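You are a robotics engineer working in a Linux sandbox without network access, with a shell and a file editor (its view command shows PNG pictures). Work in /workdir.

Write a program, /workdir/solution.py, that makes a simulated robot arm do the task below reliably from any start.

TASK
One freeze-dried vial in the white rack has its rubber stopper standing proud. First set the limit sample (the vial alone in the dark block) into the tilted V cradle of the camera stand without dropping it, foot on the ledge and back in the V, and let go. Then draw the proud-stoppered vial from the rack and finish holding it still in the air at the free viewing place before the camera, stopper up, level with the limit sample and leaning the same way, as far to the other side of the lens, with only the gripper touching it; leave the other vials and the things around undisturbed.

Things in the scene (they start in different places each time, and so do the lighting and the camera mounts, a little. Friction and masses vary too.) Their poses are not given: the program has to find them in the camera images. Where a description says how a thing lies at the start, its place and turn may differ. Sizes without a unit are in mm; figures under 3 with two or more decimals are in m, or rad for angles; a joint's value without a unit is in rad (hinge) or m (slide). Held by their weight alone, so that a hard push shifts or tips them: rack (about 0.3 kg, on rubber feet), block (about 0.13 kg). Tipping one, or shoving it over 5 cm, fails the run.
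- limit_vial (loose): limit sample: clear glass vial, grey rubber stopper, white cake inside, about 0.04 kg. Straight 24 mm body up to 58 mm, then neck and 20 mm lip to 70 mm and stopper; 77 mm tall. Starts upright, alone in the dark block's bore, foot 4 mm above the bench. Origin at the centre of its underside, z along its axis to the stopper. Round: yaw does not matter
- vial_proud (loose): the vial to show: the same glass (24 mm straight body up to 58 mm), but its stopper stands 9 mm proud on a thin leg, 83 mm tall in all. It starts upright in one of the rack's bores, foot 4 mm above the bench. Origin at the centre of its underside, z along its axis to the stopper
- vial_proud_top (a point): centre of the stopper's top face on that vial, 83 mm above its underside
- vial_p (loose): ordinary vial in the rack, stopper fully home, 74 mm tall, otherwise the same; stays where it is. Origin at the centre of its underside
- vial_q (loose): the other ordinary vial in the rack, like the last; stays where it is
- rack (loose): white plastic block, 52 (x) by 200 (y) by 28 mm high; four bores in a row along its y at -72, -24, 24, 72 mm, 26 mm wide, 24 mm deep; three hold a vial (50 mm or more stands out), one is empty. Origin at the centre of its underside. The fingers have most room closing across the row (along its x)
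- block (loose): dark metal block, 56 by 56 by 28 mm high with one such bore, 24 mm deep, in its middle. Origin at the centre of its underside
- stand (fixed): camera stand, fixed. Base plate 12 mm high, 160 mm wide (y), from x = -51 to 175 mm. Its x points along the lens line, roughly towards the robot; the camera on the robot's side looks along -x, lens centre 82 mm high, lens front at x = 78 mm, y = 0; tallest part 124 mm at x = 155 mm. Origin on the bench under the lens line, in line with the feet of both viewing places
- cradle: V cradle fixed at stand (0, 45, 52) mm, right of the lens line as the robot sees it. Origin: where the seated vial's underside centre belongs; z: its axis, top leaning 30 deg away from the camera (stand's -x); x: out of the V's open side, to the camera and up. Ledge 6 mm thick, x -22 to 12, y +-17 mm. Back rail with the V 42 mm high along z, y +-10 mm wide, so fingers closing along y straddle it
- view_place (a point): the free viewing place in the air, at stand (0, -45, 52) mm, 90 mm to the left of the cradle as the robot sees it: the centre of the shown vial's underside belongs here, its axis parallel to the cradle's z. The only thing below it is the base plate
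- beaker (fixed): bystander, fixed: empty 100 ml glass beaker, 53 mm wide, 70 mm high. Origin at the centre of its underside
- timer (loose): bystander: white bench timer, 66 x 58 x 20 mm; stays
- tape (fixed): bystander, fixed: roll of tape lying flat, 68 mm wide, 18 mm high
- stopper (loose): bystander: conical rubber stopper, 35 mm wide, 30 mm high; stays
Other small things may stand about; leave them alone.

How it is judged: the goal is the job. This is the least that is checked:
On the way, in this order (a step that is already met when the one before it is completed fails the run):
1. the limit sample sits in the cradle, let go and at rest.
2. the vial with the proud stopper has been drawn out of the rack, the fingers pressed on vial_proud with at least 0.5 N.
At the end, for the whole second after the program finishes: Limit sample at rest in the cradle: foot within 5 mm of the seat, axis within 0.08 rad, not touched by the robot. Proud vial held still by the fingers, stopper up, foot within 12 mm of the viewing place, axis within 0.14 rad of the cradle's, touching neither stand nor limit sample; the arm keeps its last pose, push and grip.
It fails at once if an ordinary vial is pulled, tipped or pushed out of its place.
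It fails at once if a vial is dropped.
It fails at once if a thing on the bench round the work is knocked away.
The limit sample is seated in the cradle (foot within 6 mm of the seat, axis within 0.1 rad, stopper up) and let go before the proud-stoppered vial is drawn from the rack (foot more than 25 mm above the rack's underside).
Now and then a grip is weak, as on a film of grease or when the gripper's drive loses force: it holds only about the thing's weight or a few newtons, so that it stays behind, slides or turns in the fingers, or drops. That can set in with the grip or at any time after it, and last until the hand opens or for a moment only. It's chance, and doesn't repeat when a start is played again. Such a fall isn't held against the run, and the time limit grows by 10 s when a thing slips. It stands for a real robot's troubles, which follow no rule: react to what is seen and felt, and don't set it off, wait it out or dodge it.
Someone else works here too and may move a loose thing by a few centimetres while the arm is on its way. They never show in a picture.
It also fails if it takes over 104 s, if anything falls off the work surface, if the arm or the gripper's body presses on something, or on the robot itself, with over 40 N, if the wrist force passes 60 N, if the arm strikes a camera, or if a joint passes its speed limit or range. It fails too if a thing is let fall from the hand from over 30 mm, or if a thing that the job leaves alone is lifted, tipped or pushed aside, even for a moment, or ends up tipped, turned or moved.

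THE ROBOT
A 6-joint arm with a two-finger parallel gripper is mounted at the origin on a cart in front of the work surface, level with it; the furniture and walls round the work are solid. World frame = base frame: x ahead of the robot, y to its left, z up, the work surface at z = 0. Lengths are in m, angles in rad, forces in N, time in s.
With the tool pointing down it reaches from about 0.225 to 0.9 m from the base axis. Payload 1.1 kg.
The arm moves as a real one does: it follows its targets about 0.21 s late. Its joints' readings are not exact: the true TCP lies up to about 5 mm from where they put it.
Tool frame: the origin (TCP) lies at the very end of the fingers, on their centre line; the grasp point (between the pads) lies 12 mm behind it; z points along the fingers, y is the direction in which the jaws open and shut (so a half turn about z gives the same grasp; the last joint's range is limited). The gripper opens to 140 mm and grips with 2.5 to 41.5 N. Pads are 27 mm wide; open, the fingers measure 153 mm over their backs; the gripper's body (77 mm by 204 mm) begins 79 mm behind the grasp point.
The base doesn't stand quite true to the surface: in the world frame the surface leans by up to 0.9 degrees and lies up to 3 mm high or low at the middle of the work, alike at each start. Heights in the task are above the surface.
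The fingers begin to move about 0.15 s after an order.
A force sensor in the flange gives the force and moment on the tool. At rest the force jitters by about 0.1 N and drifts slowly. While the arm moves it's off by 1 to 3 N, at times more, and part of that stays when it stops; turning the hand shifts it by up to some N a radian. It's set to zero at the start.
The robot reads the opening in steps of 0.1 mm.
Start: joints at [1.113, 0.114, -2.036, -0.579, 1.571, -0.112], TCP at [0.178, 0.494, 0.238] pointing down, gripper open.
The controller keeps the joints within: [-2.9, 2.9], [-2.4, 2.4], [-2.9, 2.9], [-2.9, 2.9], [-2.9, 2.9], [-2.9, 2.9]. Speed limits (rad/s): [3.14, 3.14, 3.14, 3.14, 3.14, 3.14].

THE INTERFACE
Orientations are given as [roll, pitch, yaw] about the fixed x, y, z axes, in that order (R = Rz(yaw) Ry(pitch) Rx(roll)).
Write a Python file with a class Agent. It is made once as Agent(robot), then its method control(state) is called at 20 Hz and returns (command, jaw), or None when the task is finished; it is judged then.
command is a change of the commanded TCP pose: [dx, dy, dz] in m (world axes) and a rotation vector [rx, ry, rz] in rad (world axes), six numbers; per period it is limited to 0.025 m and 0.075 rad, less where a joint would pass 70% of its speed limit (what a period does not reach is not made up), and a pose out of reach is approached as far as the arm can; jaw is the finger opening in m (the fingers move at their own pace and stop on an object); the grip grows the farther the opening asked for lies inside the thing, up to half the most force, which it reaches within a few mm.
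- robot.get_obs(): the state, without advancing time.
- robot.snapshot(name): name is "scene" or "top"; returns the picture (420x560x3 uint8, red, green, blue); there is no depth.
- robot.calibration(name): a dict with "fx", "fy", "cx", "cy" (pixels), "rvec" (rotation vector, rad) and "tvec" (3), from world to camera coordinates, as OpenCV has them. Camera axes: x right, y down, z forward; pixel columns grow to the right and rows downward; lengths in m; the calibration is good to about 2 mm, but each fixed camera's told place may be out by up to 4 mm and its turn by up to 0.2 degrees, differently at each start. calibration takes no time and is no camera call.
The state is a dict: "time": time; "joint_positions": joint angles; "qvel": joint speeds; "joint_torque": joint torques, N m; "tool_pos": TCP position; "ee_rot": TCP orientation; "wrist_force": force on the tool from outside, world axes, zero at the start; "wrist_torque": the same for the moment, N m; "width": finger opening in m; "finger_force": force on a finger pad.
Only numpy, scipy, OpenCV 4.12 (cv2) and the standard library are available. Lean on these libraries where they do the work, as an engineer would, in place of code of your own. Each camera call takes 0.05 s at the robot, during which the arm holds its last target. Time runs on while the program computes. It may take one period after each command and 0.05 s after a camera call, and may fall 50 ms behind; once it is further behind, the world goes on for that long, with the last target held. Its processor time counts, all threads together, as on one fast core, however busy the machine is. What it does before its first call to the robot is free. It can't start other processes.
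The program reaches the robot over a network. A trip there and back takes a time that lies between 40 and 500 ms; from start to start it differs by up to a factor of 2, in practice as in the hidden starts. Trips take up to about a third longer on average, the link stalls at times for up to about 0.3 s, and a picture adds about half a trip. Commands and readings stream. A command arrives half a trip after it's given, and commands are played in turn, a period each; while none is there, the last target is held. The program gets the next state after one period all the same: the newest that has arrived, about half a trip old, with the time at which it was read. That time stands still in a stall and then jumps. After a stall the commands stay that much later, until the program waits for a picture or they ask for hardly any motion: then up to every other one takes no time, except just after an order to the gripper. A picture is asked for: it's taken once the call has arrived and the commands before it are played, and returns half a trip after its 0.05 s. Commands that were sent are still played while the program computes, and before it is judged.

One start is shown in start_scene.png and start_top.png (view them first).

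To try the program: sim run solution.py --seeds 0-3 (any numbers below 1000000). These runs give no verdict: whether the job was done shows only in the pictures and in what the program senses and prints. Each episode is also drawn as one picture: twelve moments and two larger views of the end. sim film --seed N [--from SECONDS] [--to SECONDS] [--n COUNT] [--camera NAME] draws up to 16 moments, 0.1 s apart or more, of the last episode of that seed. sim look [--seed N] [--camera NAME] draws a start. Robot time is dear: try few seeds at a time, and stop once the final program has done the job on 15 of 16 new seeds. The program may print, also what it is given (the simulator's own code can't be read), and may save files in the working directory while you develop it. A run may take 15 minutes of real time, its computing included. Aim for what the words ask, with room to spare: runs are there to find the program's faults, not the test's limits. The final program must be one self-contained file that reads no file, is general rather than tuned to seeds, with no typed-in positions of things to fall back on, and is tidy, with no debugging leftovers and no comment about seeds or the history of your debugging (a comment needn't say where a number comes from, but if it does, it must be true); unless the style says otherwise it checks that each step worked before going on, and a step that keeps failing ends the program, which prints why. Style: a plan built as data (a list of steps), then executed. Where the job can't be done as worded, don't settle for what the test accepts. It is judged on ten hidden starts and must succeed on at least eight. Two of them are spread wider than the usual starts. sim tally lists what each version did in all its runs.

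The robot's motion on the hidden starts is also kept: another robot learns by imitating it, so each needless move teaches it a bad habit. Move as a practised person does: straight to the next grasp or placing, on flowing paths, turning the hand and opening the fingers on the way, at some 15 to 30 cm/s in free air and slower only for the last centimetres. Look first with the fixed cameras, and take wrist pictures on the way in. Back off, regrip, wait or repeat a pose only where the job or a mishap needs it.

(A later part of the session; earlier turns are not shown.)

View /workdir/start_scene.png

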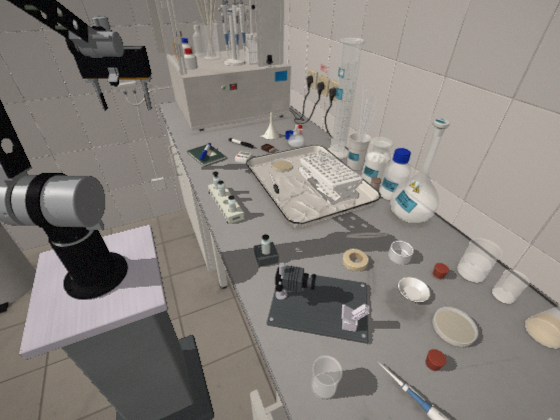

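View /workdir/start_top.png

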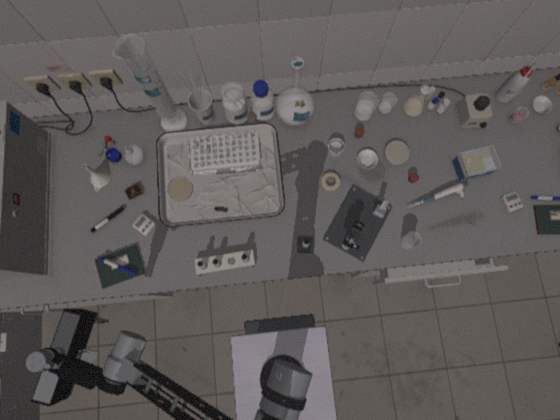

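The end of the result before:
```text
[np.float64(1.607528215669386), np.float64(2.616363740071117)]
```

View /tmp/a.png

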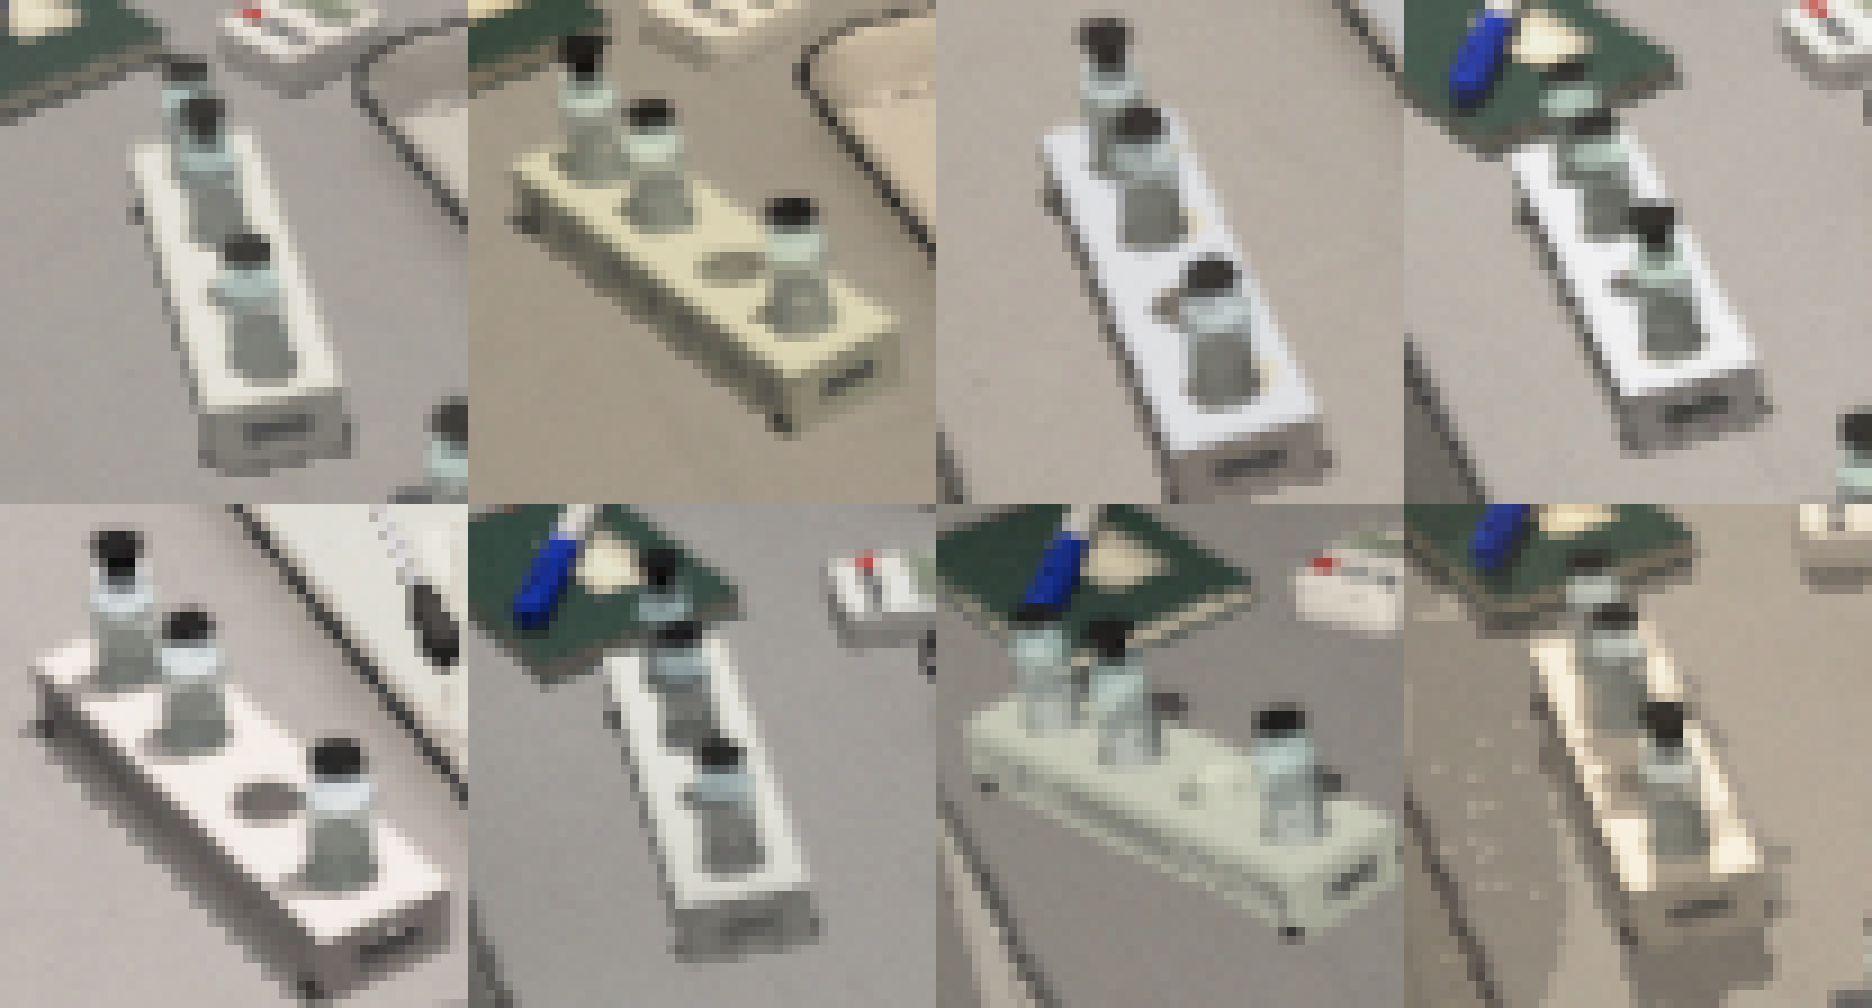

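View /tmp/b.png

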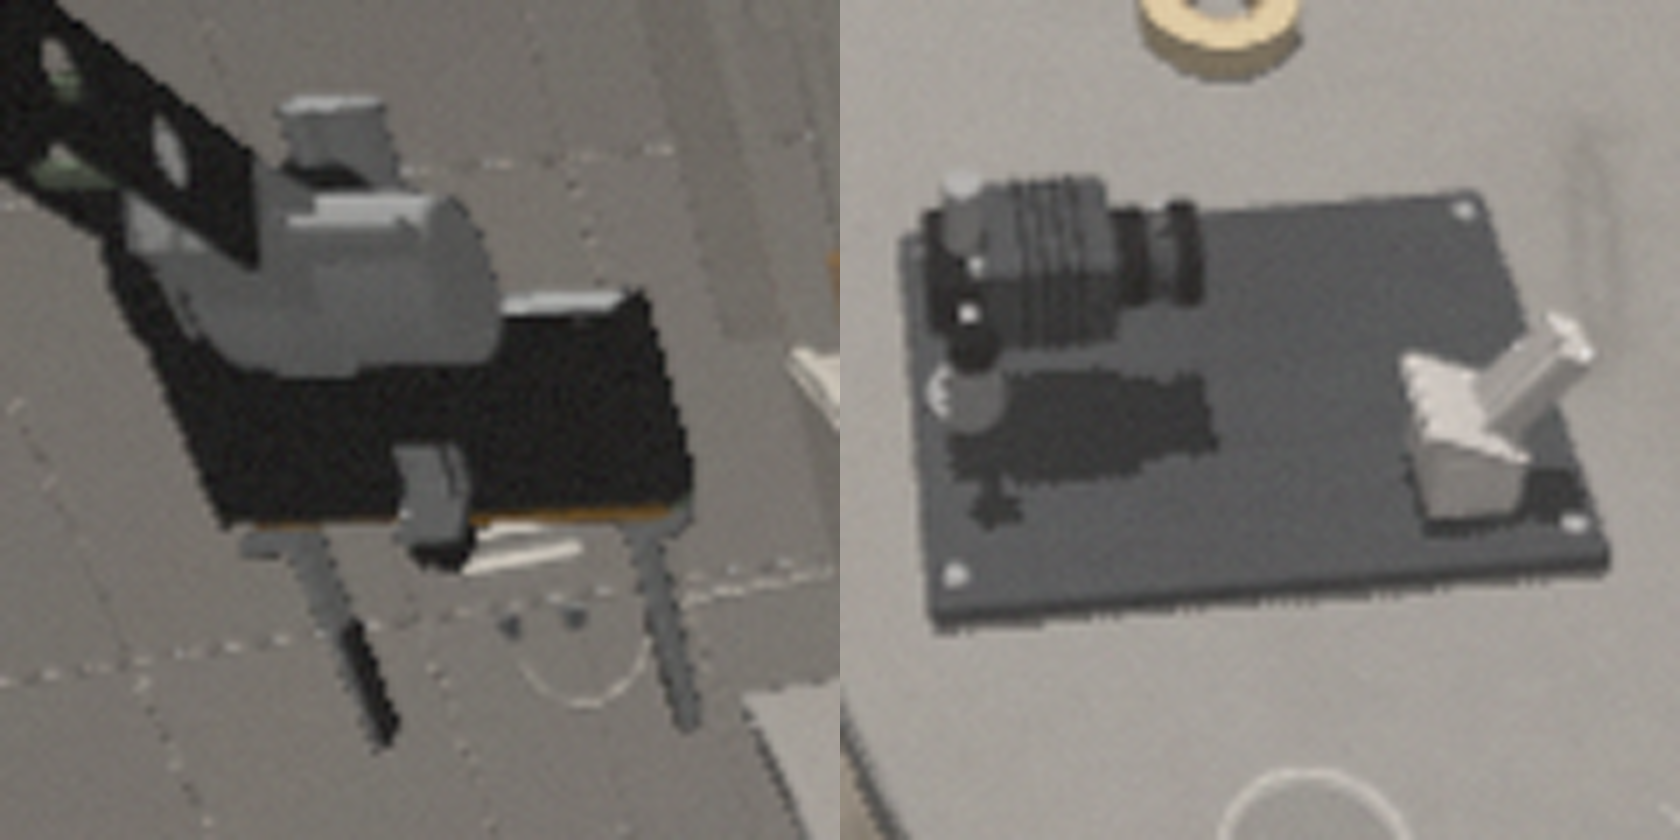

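```bash
cd /workdir; cat > vis.py <<'E'
import numpy as np, cv2
from scipy.spatial.transform import Rotation as Rot
MM=1e-3
UP=np.array([0,0,1.])
def rz(a): return Rot.from_rotvec([0,0,a]).as_matrix()
def ry(a): return Rot.from_rotvec([0,a,0]).as_matrix()
def box(x,y,z): return MM*np.array([(a,b,c) for a in x for b in y for c in z],float)
def cyl(r,z,x=0,y=0):
    t=np.linspace(0,2*np.pi,16,endpoint=False)
    return MM*np.vstack([np.c_[x+r*np.cos(t),y+r*np.sin(t),np.full(16,h)] for h in z])
class Picture:
    def __init__(s,rgb,c):
        s.rgb=rgb
        s.grey=cv2.cvtColor(rgb.astype(np.float32),cv2.COLOR_RGB2GRAY)
        s.R=cv2.Rodrigues(np.asarray(c['rvec'],float))[0]; s.t=np.asarray(c['tvec'],float)
        s.f=np.array([c['fx'],c['fy']]); s.c=np.array([c['cx'],c['cy']]); s.eye=-s.R.T@s.t
    def project(s,p):
        q=p@s.R.T+s.t
        return q[...,:2]/q[...,2:]*s.f+s.c
    def ray(s,uv): return s.R.T@np.r_[(uv-s.c)/s.f,1]
    def on_level(s,uv,z):
        r=s.ray(uv); return s.eye+r*(z-s.eye[2])/r[2]
    def draw(s,model,pos,rot,margin):
        S=4
        outlines=[s.project(p@rot.T+pos) for p,_ in model]
        al=np.vstack(outlines)
        lo=np.floor(al.min(0)).astype(int)-margin-1; size=np.ceil(al.max(0)).astype(int)+margin+2-lo
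        shade=np.ones(size[::-1]*S,np.float32); drawn=np.zeros(shade.shape,np.uint8)
        for o,(_,g) in zip(outlines,model):
            h=cv2.convexHull(np.round(((o-lo+.5)*S-.5)*16).astype(np.int32))
            cv2.fillConvexPoly(drawn,h,1 if g is not None else 2,shift=4)
            if g is not None: cv2.fillConvexPoly(shade,h,g,shift=4)
        mask=cv2.dilate((drawn==1).astype(np.uint8),cv2.getStructuringElement(cv2.MORPH_ELLIPSE,(2*S*margin+1,)*2))
        mask[drawn==2]=0
        sm=lambda a:cv2.resize(a.astype(np.float32),tuple(size),interpolation=cv2.INTER_AREA)
        return cv2.GaussianBlur(sm(shade),(3,3),.55),(sm(mask)>.6).astype(np.float32),lo
    def correlate(s,model,pos,rot,reach,margin=2):
        t,m,lo=s.draw(model,pos,rot,margin)
        size=np.array(t.shape[::-1])+2*reach
        win=cv2.getRectSubPix(s.grey,tuple(size),tuple(lo-reach+(size-1)/2))
        sc=cv2.matchTemplate(win,t,cv2.TM_CCOEFF_NORMED,mask=m)
        return np.nan_to_num(sc,posinf=0,neginf=0)
    def shift(s,model,pos,rot,reach,margin=2):
        sc=s.correlate(model,pos,rot,reach+1,margin)
        v,u=np.add(np.unravel_index(np.argmax(sc[1:-1,1:-1]),(2*reach+1,)*2),1)
        du,a=vertex(sc[v,u-1:u+2]); dv,b=vertex(sc[v-1:v+2,u])
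        return a+b-sc[v,u],np.array([u+du,v+dv])-reach-1
    def slide(s,model,pos,yaw,reach,margin=2):
        sc,d=s.shift(model,pos,rz(yaw),reach,margin)
        c=pos+rz(yaw)@np.mean([p.mean(0) for p,_ in model],0)
        return sc,pos+s.on_level(s.project(c)+d,c[2])-c,yaw
    def fit(s,model,pos,yaw,reach,steps=(.04,.02),margin=2):
        for st in steps:
            tr=[s.slide(model,pos,yaw+k*st,reach,margin) for k in(-1,0,1)]
            pos=max(tr,key=lambda t:t[0])[1]; yaw+=st*vertex([t[0] for t in tr])[0]; reach=2
        return s.slide(model,pos,yaw,reach,margin)
def vertex(y):
    a,b,c=y; k=a-2*b+c
    x=np.clip((a-c)/(2*k),-1,1) if k<0 else np.sign(c-a)
    return x,b+x*(c-a)/2+k*x*x/2
DARK,GLASS,SHOULDER=.25,.85,1.15
BORES=(-72,-24,24,72)
def vial(height,y=0,foot=4,low=24):
    z=lambda *h:np.add(h,foot)
    return [(cyl(12,z(low,56),y=y),GLASS),(cyl(11.5,z(57,60),y=y),SHOULDER),(cyl(9.5,z(62,70),y=y),1.05),
            (cyl(6.5,z(69,height-3),y=y),DARK),(cyl(9.5,z(height-3.5,height),y=y),DARK)]
def rack(heights,near=1):
    m=[(box((-26,26),(-100,100),(0,28)),.9),(box((-26,26),(-100,100),(28,)),1.5)]
    for y,h in list(zip(BORES,heights))[::near]:
        m+=vial(h,y) if h else [(cyl(13,(28,),y=y),1.1)]
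    return m
BLOCK=[(box((-28,28),(-28,28),(0,28)),.4)]+vial(77)
ROUND=[(cyl(31,(0,28)),.4)]+vial(77)
SCREWS=[(x,y) for x in(-41,165) for y in(-70,70)]
STAND=[(box((-51,175),(-80,80),(0,12)),.45),(box((78,170),(-22,22),(60,110)),.3),(box((-20,12),(28,62),(12,52)),1.1),(box((-36,-12),(35,55),(50,85)),1.1)]
E
cat > t1.py <<'E'
from vis import *
import pickle,glob,time
cv2.setNumThreads(1)
D=[pickle.load(open(f,'rb')) for f in sorted(glob.glob('d/g*.pkl'))]
def cands(top,model,yaws,n):
    mid=np.array([.5,0,0.]); out=[]
    for yaw in yaws:
        t,m,lo=top.draw(model,mid,rz(yaw),3)
        u0,v0=90,110
        sc=np.nan_to_num(cv2.matchTemplate(top.grey[v0:330,u0:480],t,cv2.TM_CCOEFF_NORMED,mask=m),posinf=0,neginf=0)
        for _ in range(n):
            _,s,_,uv=cv2.minMaxLoc(sc); cv2.circle(sc,uv,10,-1,-1)
            out.append((s,top.on_level(top.project(mid)+np.add(uv,(u0,v0))-lo,0),yaw))
    out.sort(key=lambda c:-c[0]); keep=[]
    for c in out:
        if all(np.linalg.norm(c[1]-k[1])>.06 for k in keep): keep.append(c)
    return keep[:n]
res=[]
for i,d in enumerate(D):
    top=Picture(d['top'][0],d['ctop']); sc=Picture(d['scene'][0],d['cscene']); r={}
    t0=time.time(); line=f'{i:2d}'
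    for name,m,yaws in(('rack',rack([77]*4,-1),np.arange(-.9,.91,.15)),('block',ROUND,[0]),('stand',STAND,np.arange(1.9,3.9,.15))):
        o=[]
        for s,p,y in cands(top,m,yaws,4):
            a=top.fit(m,p,y,3,(.08,.04)); b=sc.fit(m,a[1],a[2],4,(.03,))
            o.append((a[0]+b[0],a,b))
        o.sort(key=lambda c:-c[0]); _,a,b=o[0]; r[name]=(a,b)
        line+=f' | {name} {a[0]:.2f} {b[0]:.2f} 2nd {o[1][0]:.2f} {np.round(a[1][:2],3)} {a[2]:.2f} d {np.round((b[1]-a[1])[:2]*1e3)} {b[2]-a[2]:.3f}'
    print(line,f'{time.time()-t0:.2f}'); res.append(r)
pickle.dump(res,open('/tmp/res.pkl','wb'))
E
python3 t1.py
```

```text
 0 | rack 0.79 0.83 2nd 1.12 [0.446 0.235] -0.17 d [-3.  3.] -0.002 | block 0.74 0.88 2nd 1.12 [0.462 0.025] 0.04 d [-2.  3.] 0.030 | stand 0.87 0.71 2nd 0.98 [ 0.55  -0.325] 2.77 d [-4.  1.] 0.020 0.63
 1 | rack 0.79 0.70 2nd 0.94 [0.454 0.245] 0.26 d [ 3. -8.] 0.012 | block 0.78 0.87 2nd 1.08 [ 0.429 -0.026] 0.07 d [ 4. -7.] 0.030 | stand 0.75 0.66 2nd 0.99 [ 0.567 -0.374] 2.87 d [ 4. -5.] 0.026 0.62
 2 | rack 0.77 0.78 2nd 1.02 [0.434 0.175] -0.15 d [-6. -1.] 0.003 | block 0.70 0.78 2nd 1.08 [ 0.464 -0.03 ] -0.03 d [-7. -0.] 0.002 | stand 0.82 0.60 2nd 0.95 [ 0.535 -0.392] 2.55 d [-6.  2.] 0.019 0.62
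 3 | rack 0.83 0.72 2nd 1.12 [0.439 0.083] 0.03 d [-1. -1.] 0.002 | block 0.81 0.81 2nd 1.11 [ 0.45  -0.103] 0.05 d [-1.  1.] 0.030 | stand 0.83 0.65 2nd 1.01 [ 0.563 -0.391] 2.50 d [0. 4.] 0.025 0.63
 4 | rack 0.82 0.77 2nd 1.18 [0.412 0.122] -0.08 d [-1. -3.] 0.008 | block 0.79 0.73 2nd 1.12 [ 0.452 -0.111] 0.10 d [ 2. -1.] -0.000 | stand 0.84 0.69 2nd 0.95 [ 0.562 -0.337] 2.63 d [3. 1.] 0.030 0.65
 5 | rack 0.82 0.76 2nd 1.14 [0.46  0.155] -0.15 d [ 0. -3.] 0.008 | block 0.80 0.77 2nd 1.12 [ 0.436 -0.081] 0.03 d [ 1. -2.] -0.008 | stand 0.80 0.66 2nd 0.99 [ 0.524 -0.327] 2.83 d [3. 1.] 0.030 0.64
 6 | rack 0.80 0.69 2nd 1.14 [0.448 0.16 ] -0.07 d [-0.  1.] -0.002 | block 0.77 0.77 2nd 1.12 [ 0.424 -0.028] -0.07 d [-0.  3.] 0.030 | stand 0.81 0.69 2nd 1.04 [ 0.538 -0.4  ] 2.55 d [2. 4.] 0.022 0.64
 7 | rack 0.82 0.70 2nd 0.81 [0.409 0.283] -0.06 d [-3. -6.] -0.018 | block 0.77 0.85 2nd 1.10 [0.427 0.053] -0.12 d [-3. -4.] 0.003 | stand 0.81 0.64 2nd 1.01 [ 0.559 -0.356] 2.69 d [-4. -0.] 0.024 0.62
 8 | rack 0.82 0.70 2nd 1.14 [0.453 0.183] 0.02 d [ 3. -2.] 0.011 | block 0.81 0.78 2nd 1.11 [ 0.417 -0.073] -0.02 d [ 3. -0.] 0.030 | stand 0.85 0.72 2nd 1.03 [ 0.542 -0.288] 2.73 d [4. 2.] 0.030 0.64
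 9 | rack 0.78 0.66 2nd 1.08 [0.475 0.088] 0.16 d [-7.  2.] 0.007 | block 0.75 0.81 2nd 1.15 [ 0.464 -0.122] 0.03 d [-6.  3.] 0.030 | stand 0.79 0.65 2nd 1.03 [ 0.541 -0.349] 2.86 d [-6.  2.] 0.026 0.63
10 | rack 0.83 0.73 2nd 1.03 [0.453 0.229] -0.03 d [2. 2.] 0.007 | block 0.82 0.79 2nd 1.10 [0.444 0.052] 0.08 d [2. 0.] 0.030 | stand 0.81 0.74 2nd 1.02 [ 0.535 -0.341] 2.75 d [2. 3.] 0.030 0.63
11 | rack 0.71 0.69 2nd 0.84 [0.439 0.142] -0.31 d [ 1. -2.] -0.001 | block 0.71 0.82 2nd 1.15 [ 0.454 -0.075] 0.07 d [ 2. -1.] 0.030 | stand 0.75 0.59 2nd 1.00 [ 0.562 -0.338] 2.56 d [ 1. -1.] 0.030 0.65
12 | rack 0.83 0.79 2nd 0.95 [0.425 0.3  ] -0.11 d [ -2. -11.] -0.007 | block 0.79 0.74 2nd 1.10 [0.47  0.033] -0.04 d [-1. -8.] 0.030 | stand 0.78 0.69 2nd 0.99 [ 0.562 -0.393] 2.65 d [ 2. -2.] 0.030 0.65
13 | rack 0.82 0.72 2nd 0.76 [0.4   0.232] 0.03 d [-3. -2.] 0.005 | block 0.80 0.77 2nd 1.12 [ 0.439 -0.016] -0.04 d [-3. -0.] 0.030 | stand 0.81 0.69 2nd 0.94 [ 0.574 -0.307] 2.53 d [-2.  2.] 0.025 0.63
14 | rack 0.82 0.80 2nd 1.22 [0.419 0.178] 0.28 d [ 1. -4.] 0.008 | block 0.81 0.80 2nd 1.10 [ 0.44  -0.037] -0.09 d [-1. -3.] 0.030 | stand 0.81 0.71 2nd 1.00 [ 0.529 -0.365] 2.50 d [ 1. -1.] 0.021 0.66
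15 | rack 0.81 0.79 2nd 0.96 [0.414 0.31 ] -0.15 d [ 3. -7.] -0.016 | block 0.80 0.79 2nd 1.11 [0.429 0.085] 0.04 d [ 2. -7.] 0.030 | stand 0.75 0.64 2nd 1.00 [ 0.54  -0.358] 2.80 d [ 1. -4.] 0.025 0.65
16 | rack 0.79 0.67 2nd 1.11 [0.438 0.108] 0.10 d [ 3. -1.] 0.011 | block 0.77 0.86 2nd 1.11 [ 0.46  -0.105] -0.05 d [4. 1.] 0.030 | stand 0.82 0.69 2nd 1.03 [ 0.544 -0.396] 2.64 d [6. 2.] 0.030 0.66
17 | rack 0.81 0.68 2nd 1.15 [0.418 0.084] 0.07 d [4. 2.] 0.005 | block 0.76 0.74 2nd 1.15 [ 0.427 -0.136] -0.12 d [6. 3.] 0.030 | stand 0.78 0.63 2nd 1.00 [ 0.534 -0.371] 2.76 d [4. 6.] 0.030 0.66
18 | rack 0.81 0.80 2nd 1.06 [0.452 0.206] -0.21 d [ 1. -9.] -0.003 | block 0.82 0.84 2nd 1.14 [ 0.466 -0.026] 0.01 d [ 1. -8.] 0.007 | stand 0.84 0.68 2nd 0.99 [ 0.529 -0.341] 2.73 d [-1. -7.] 0.027 0.66
19 | rack 0.83 0.82 2nd 1.15 [0.439 0.12 ] -0.13 d [ -7. -11.] 0.000 | block 0.80 0.84 2nd 1.08 [ 0.466 -0.128] -0.02 d [-7. -7.] -0.005 | stand 0.81 0.72 2nd 0.99 [ 0.545 -0.39 ] 2.63 d [-5. -4.] 0.026 0.65
20 | rack 0.58 0.51 2nd 0.73 [0.416 0.247] 0.43 d [ 1. -2.] -0.001 | block 0.61 0.81 2nd 1.03 [0.467 0.075] -0.04 d [-1.  0.] 0.030 | stand 0.70 0.72 2nd 0.95 [ 0.536 -0.33 ] 2.86 d [1. 4.] 0.004 0.67
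21 | rack 0.78 0.67 2nd 0.63 [0.405 0.286] 0.09 d [-2.  3.] 0.000 | block 0.76 0.76 2nd 1.13 [0.442 0.082] -0.08 d [-2. -1.] 0.030 | stand 0.75 0.64 2nd 0.97 [ 0.592 -0.249] 2.66 d [1. 1.] 0.030 0.67
22 | rack 0.83 0.70 2nd 1.18 [0.45 0.1 ] 0.10 d [-3. -3.] 0.011 | block 0.80 0.77 2nd 1.11 [ 0.441 -0.072] 0.02 d [-2. -0.] -0.017 | stand 0.81 0.64 2nd 0.97 [ 0.572 -0.303] 2.71 d [-4.  2.] 0.025 0.65
23 | rack 0.77 0.71 2nd 0.69 [0.408 0.262] -0.06 d [-4.  2.] -0.007 | block 0.77 0.83 2nd 1.09 [0.442 0.039] 0.03 d [-3.  1.] 0.030 | stand 0.83 0.70 2nd 0.96 [ 0.573 -0.357] 2.75 d [-3.  3.] 0.030 0.63
```

```bash
cd /workdir; cat > t2.py <<'E'
from vis import *
import pickle,glob,time
D=[pickle.load(open(f,'rb')) for f in sorted(glob.glob('d/g*.pkl'))]
res=pickle.load(open('/tmp/res.pkl','rb'))
def screws(which,ins=10): 
    m=[]
    for x,y in which: m+=[(cyl(5,(12,),x,y),3.)]
    return m
S=[(-41,-70),(-41,70),(165,-70),(165,70)]
outs=[]
for ci,n in enumerate(('top','scene')):
  acc=0;PP=[]
  for d,r in zip(D,res):
    P=Picture(np.mean(d[n],0),d['c'+n]); _,p,y=r['stand'][ci]
    use=[0,2,3] if n=='top' else [0,1,3]
    L=[];W=[]
    for k in range(4):
        s,q,_=P.slide(screws([S[k]]),p,y,3,1)
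        if k in use: L.append(MM*np.r_[S[k],0]);W.append(q+rz(y)@L[-1])
    L=np.array(L);W=np.array(W);a=(L-L.mean(0))@[1,1j,0];b=(W-W.mean(0))@[1,1j,0]
    y=np.angle(np.vdot(a,b));p=W.mean(0)-rz(y)@L.mean(0)
    PP.append(((W-p)@rz(y))[:,:2].ravel()*1e3)
    X,Y=np.meshgrid(np.arange(-80,200,.5),np.arange(-110,110,.5))
    uv=P.project(MM*np.stack([X,Y,X*0+12],-1)@rz(y).T+p).astype(np.float32)
    im=cv2.remap(P.grey,uv,None,cv2.INTER_CUBIC);acc=acc+im/im.mean()
  PP=np.array(PP);print(np.median(PP,0).round(1),PP.std(0).round(1))
  im=np.clip(acc/24*110,0,255).astype(np.uint8);im=cv2.cvtColor(im,8)
  cv2.rectangle(im,(58,60),(510,380),(0,0,255));outs.append(cv2.resize(im,None,fx=1.6,fy=1.6))
cv2.imwrite('/tmp/a.png',np.hstack(outs))
E
python3 t2.py
```

View /tmp/a.png

```text
[-40.1 -69.4 164.9 -68.4 164.1  67.8] [0.4 0.2 0.4 0.3 0.3 0.3]
[-40.4 -67.8 -41.3  68.3 164.8  69.6] [1.4 0.5 0.6 0.6 0.9 1. ]
```

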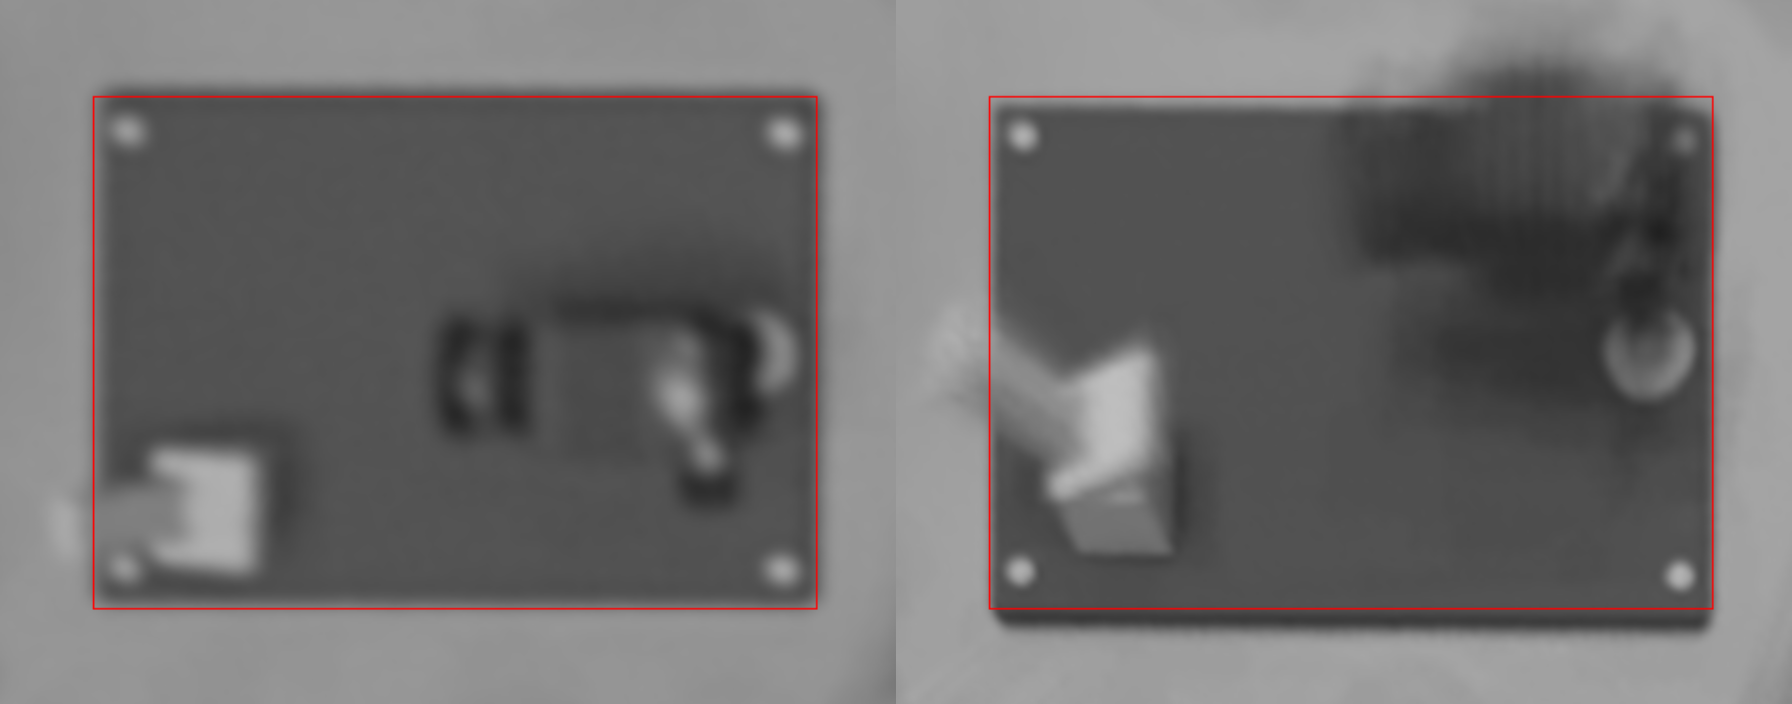

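```bash
cd /workdir; cat > t3.py <<'E'
from vis import *
import pickle,glob,time,copy
D=[pickle.load(open(f,'rb')) for f in sorted(glob.glob('d/g*.pkl'))]
res=pickle.load(open('/tmp/res.pkl','rb'))
def tri(Ps,pts):
    A=0;b=0
    for P,p in zip(Ps,pts):
        r=p-P.eye;r/=np.linalg.norm(r);M=np.eye(3)-np.outer(r,r);A=A+M;b=b+M@P.eye
    return np.linalg.solve(A,b)
T=[];ims=[]
for i,(d,r) in enumerate(zip(D,res)):
    top=Picture(d['top'][0],d['ctop']); sc=Picture(d['scene'][0],d['cscene'])
    _,p,y=r['rack'][0]
    e=[top.slide(rack([0 if k==j else 77 for k in range(4)],-1),p,y,2)[0] for j in range(4)]
    empty=int(np.argmax(e)); occ=[k for k in range(4) if k!=empty]
    H=lambda j:[0 if k==empty else 83 if k==j else 74 for k in range(4)]
    _,p,y=sc.fit(rack(H(-1),-1),p,y,4)
    s1=np.array([sc.slide(rack(H(j),-1),p,y,2)[0] for j in occ])
    def tops(j): return sum([vial(83 if k==j else 74,BORES[k],low=50) for k in occ[::-1]],[])
    s2=np.array([sc.slide(tops(j),p,y,2,1)[0] for j in occ])
    L=copy.copy(sc);L.grey=np.log(sc.rgb[...,1].astype(np.float32)+5)
    s3=np.array([L.slide(tops(j),p,y,2,1)[0] for j in occ])
    f=lambda s:f'{occ[np.argmax(s)]} {s.max():.2f} {s.max()-np.sort(s)[1]:.3f}'
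    j=occ[np.argmax(s3)]
    a=top.fit(rack(H(j),-1),p,y,4);b=sc.fit(rack(H(j),-1),p,y,2)
    v=L.slide(vial(83,BORES[j],low=50),b[1],b[2],2,1)
    print(i,empty,round(max(e)-sorted(e)[2],3),'|',f(s1),'|',f(s2),'|',f(s3),'| dyaw %.3f'%(a[2]-b[2]),np.round((v[1]-b[1])*1e3,1)[:2],round(v[0],2))
    o=np.array([0,0,.04]);T.append([*(tri((top,sc),(a[1]+o,b[1]+o))-o)])
    o=np.array([0,0,.05]);T.append([*(tri((top,sc),(r['block'][0][1]+o,r['block'][1][1]+o))-o)])
    _,p,y=r['stand'][0]
    for s in((-40.5,-68.3),(164.5,68.3)):
        m=[(cyl(4.5,(13.5,),*s),3.)];o=rz(y)@np.r_[s,13.5]*MM
        T.append([*(tri((top,sc),[P.slide(m,p,y,4,1)[1]+o for P in(top,sc)])-[0,0,.0135])])
    c=sc.project(b[1]+[0,0,.05]).astype(int)
    im=cv2.resize(sc.rgb[c[1]-26:c[1]+22,c[0]-22:c[0]+22,::-1],None,fx=5,fy=5,interpolation=cv2.INTER_CUBIC)
    u=(sc.project(b[1]+rz(b[2])@[0,BORES[j]*MM,.087])-c+[22.5,26.5])*5
    cv2.circle(im,tuple(u.astype(int)),2,(0,0,255),-1);ims.append(im)
cv2.imwrite('/tmp/a.png',np.vstack([np.hstack(ims[k*8:k*8+8]) for k in range(3)]))
T=np.array(T);print(T.reshape(-1,4,3).mean(0),T.reshape(-1,4,3).std(0))
print(np.linalg.lstsq(np.c_[T[:,0]-.5,T[:,1],T[:,0]*0+1],T[:,2],rcond=None)[0])
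E
python3 t3.py
```

View /tmp/a.png

```text
0 1 0.151 | 2 0.91 0.046 | 2 0.85 0.169 | 2 0.89 0.181 | dyaw -0.002 [-0.6 -1.3] 0.89
1 1 0.171 | 3 0.85 0.054 | 3 0.92 0.123 | 3 0.92 0.146 | dyaw -0.006 [0.5 0.4] 0.92
2 1 0.053 | 2 0.85 0.056 | 2 0.85 0.214 | 2 0.88 0.210 | dyaw 0.003 [-0.4 -1.1] 0.87
3 1 0.153 | 0 0.89 0.070 | 0 0.87 0.194 | 0 0.88 0.195 | dyaw -0.000 [0.4 0.2] 0.89
4 1 0.174 | 3 0.89 0.047 | 3 0.84 0.163 | 3 0.88 0.172 | dyaw -0.006 [-0.2  0.5] 0.79
5 1 0.191 | 2 0.87 0.066 | 2 0.83 0.229 | 2 0.84 0.215 | dyaw -0.003 [-1.1 -1.4] 0.85
6 1 0.161 | 2 0.85 0.055 | 2 0.83 0.208 | 2 0.87 0.210 | dyaw 0.002 [-0.6 -1.4] 0.89
7 1 0.185 | 0 0.85 0.076 | 0 0.71 0.156 | 0 0.79 0.192 | dyaw 0.012 [-0.2  1.1] 0.85
8 1 0.172 | 2 0.86 0.055 | 2 0.87 0.220 | 2 0.89 0.219 | dyaw -0.004 [-0.3 -1.1] 0.9
9 1 0.129 | 3 0.81 0.047 | 3 0.91 0.164 | 3 0.90 0.164 | dyaw -0.005 [ 0.  -0.6] 0.9
10 1 0.188 | 2 0.89 0.055 | 2 0.92 0.216 | 2 0.93 0.229 | dyaw -0.004 [-0.2 -1.3] 0.95
11 1 0.108 | 0 0.78 0.099 | 0 0.90 0.177 | 0 0.91 0.202 | dyaw 0.003 [-0.  2.] 0.91
12 1 0.194 | 3 0.88 0.039 | 3 0.72 0.119 | 3 0.81 0.148 | dyaw 0.008 [ 0.5 -0.4] 0.68
13 1 0.165 | 3 0.90 0.056 | 3 0.83 0.162 | 3 0.86 0.182 | dyaw -0.002 [-0.3  3. ] 0.82
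14 1 0.196 | 2 0.93 0.044 | 2 0.90 0.165 | 2 0.93 0.174 | dyaw -0.007 [-0.1 -0.1] 0.93
15 1 0.208 | 2 0.87 0.037 | 2 0.82 0.140 | 2 0.88 0.166 | dyaw 0.019 [-0.9 -0.9] 0.91
16 1 0.131 | 0 0.85 0.067 | 0 0.91 0.189 | 0 0.91 0.189 | dyaw -0.005 [0.9 1.1] 0.91
17 1 0.157 | 3 0.86 0.046 | 3 0.83 0.197 | 3 0.85 0.191 | dyaw 0.001 [-0.1 -0.4] 0.81
18 1 0.169 | 0 0.90 0.091 | 0 0.86 0.199 | 0 0.90 0.213 | dyaw 0.004 [0.6 2.3] 0.9
19 1 0.176 | 3 0.94 0.050 | 3 0.85 0.156 | 3 0.88 0.166 | dyaw 0.001 [0.  0.4] 0.76
20 2 0.095 | 3 0.61 0.036 | 3 0.69 0.081 | 3 0.72 0.119 | dyaw -0.021 [2.  3.3] 0.88
21 1 0.189 | 0 0.82 0.044 | 0 0.82 0.109 | 0 0.86 0.130 | dyaw 0.002 [ 0.8 -0.7] 0.88
22 1 0.17 | 2 0.86 0.044 | 2 0.84 0.184 | 2 0.87 0.191 | dyaw -0.002 [-0.4 -0.7] 0.88
23 1 0.128 | 0 0.82 0.075 | 0 0.77 0.115 | 0 0.84 0.132 | dyaw 0.003 [0.4 0.7] 0.87
[[ 0.4338396   0.18945589 -0.00178697]
 [ 0.4466106  -0.03012315 -0.00146686]
 [ 0.61452888 -0.30497991  0.0009629 ]
 [ 0.37261689 -0.3376842   0.00065435]] [[0.02006631 0.0720306  0.00307992]
 [0.0152316  0.07008514 0.0032182 ]
 [0.01912349 0.03957799 0.00386388]
 [0.01745136 0.03808221 0.00442176]]
[ 0.00131377 -0.00534989 -0.0010121 ]
```

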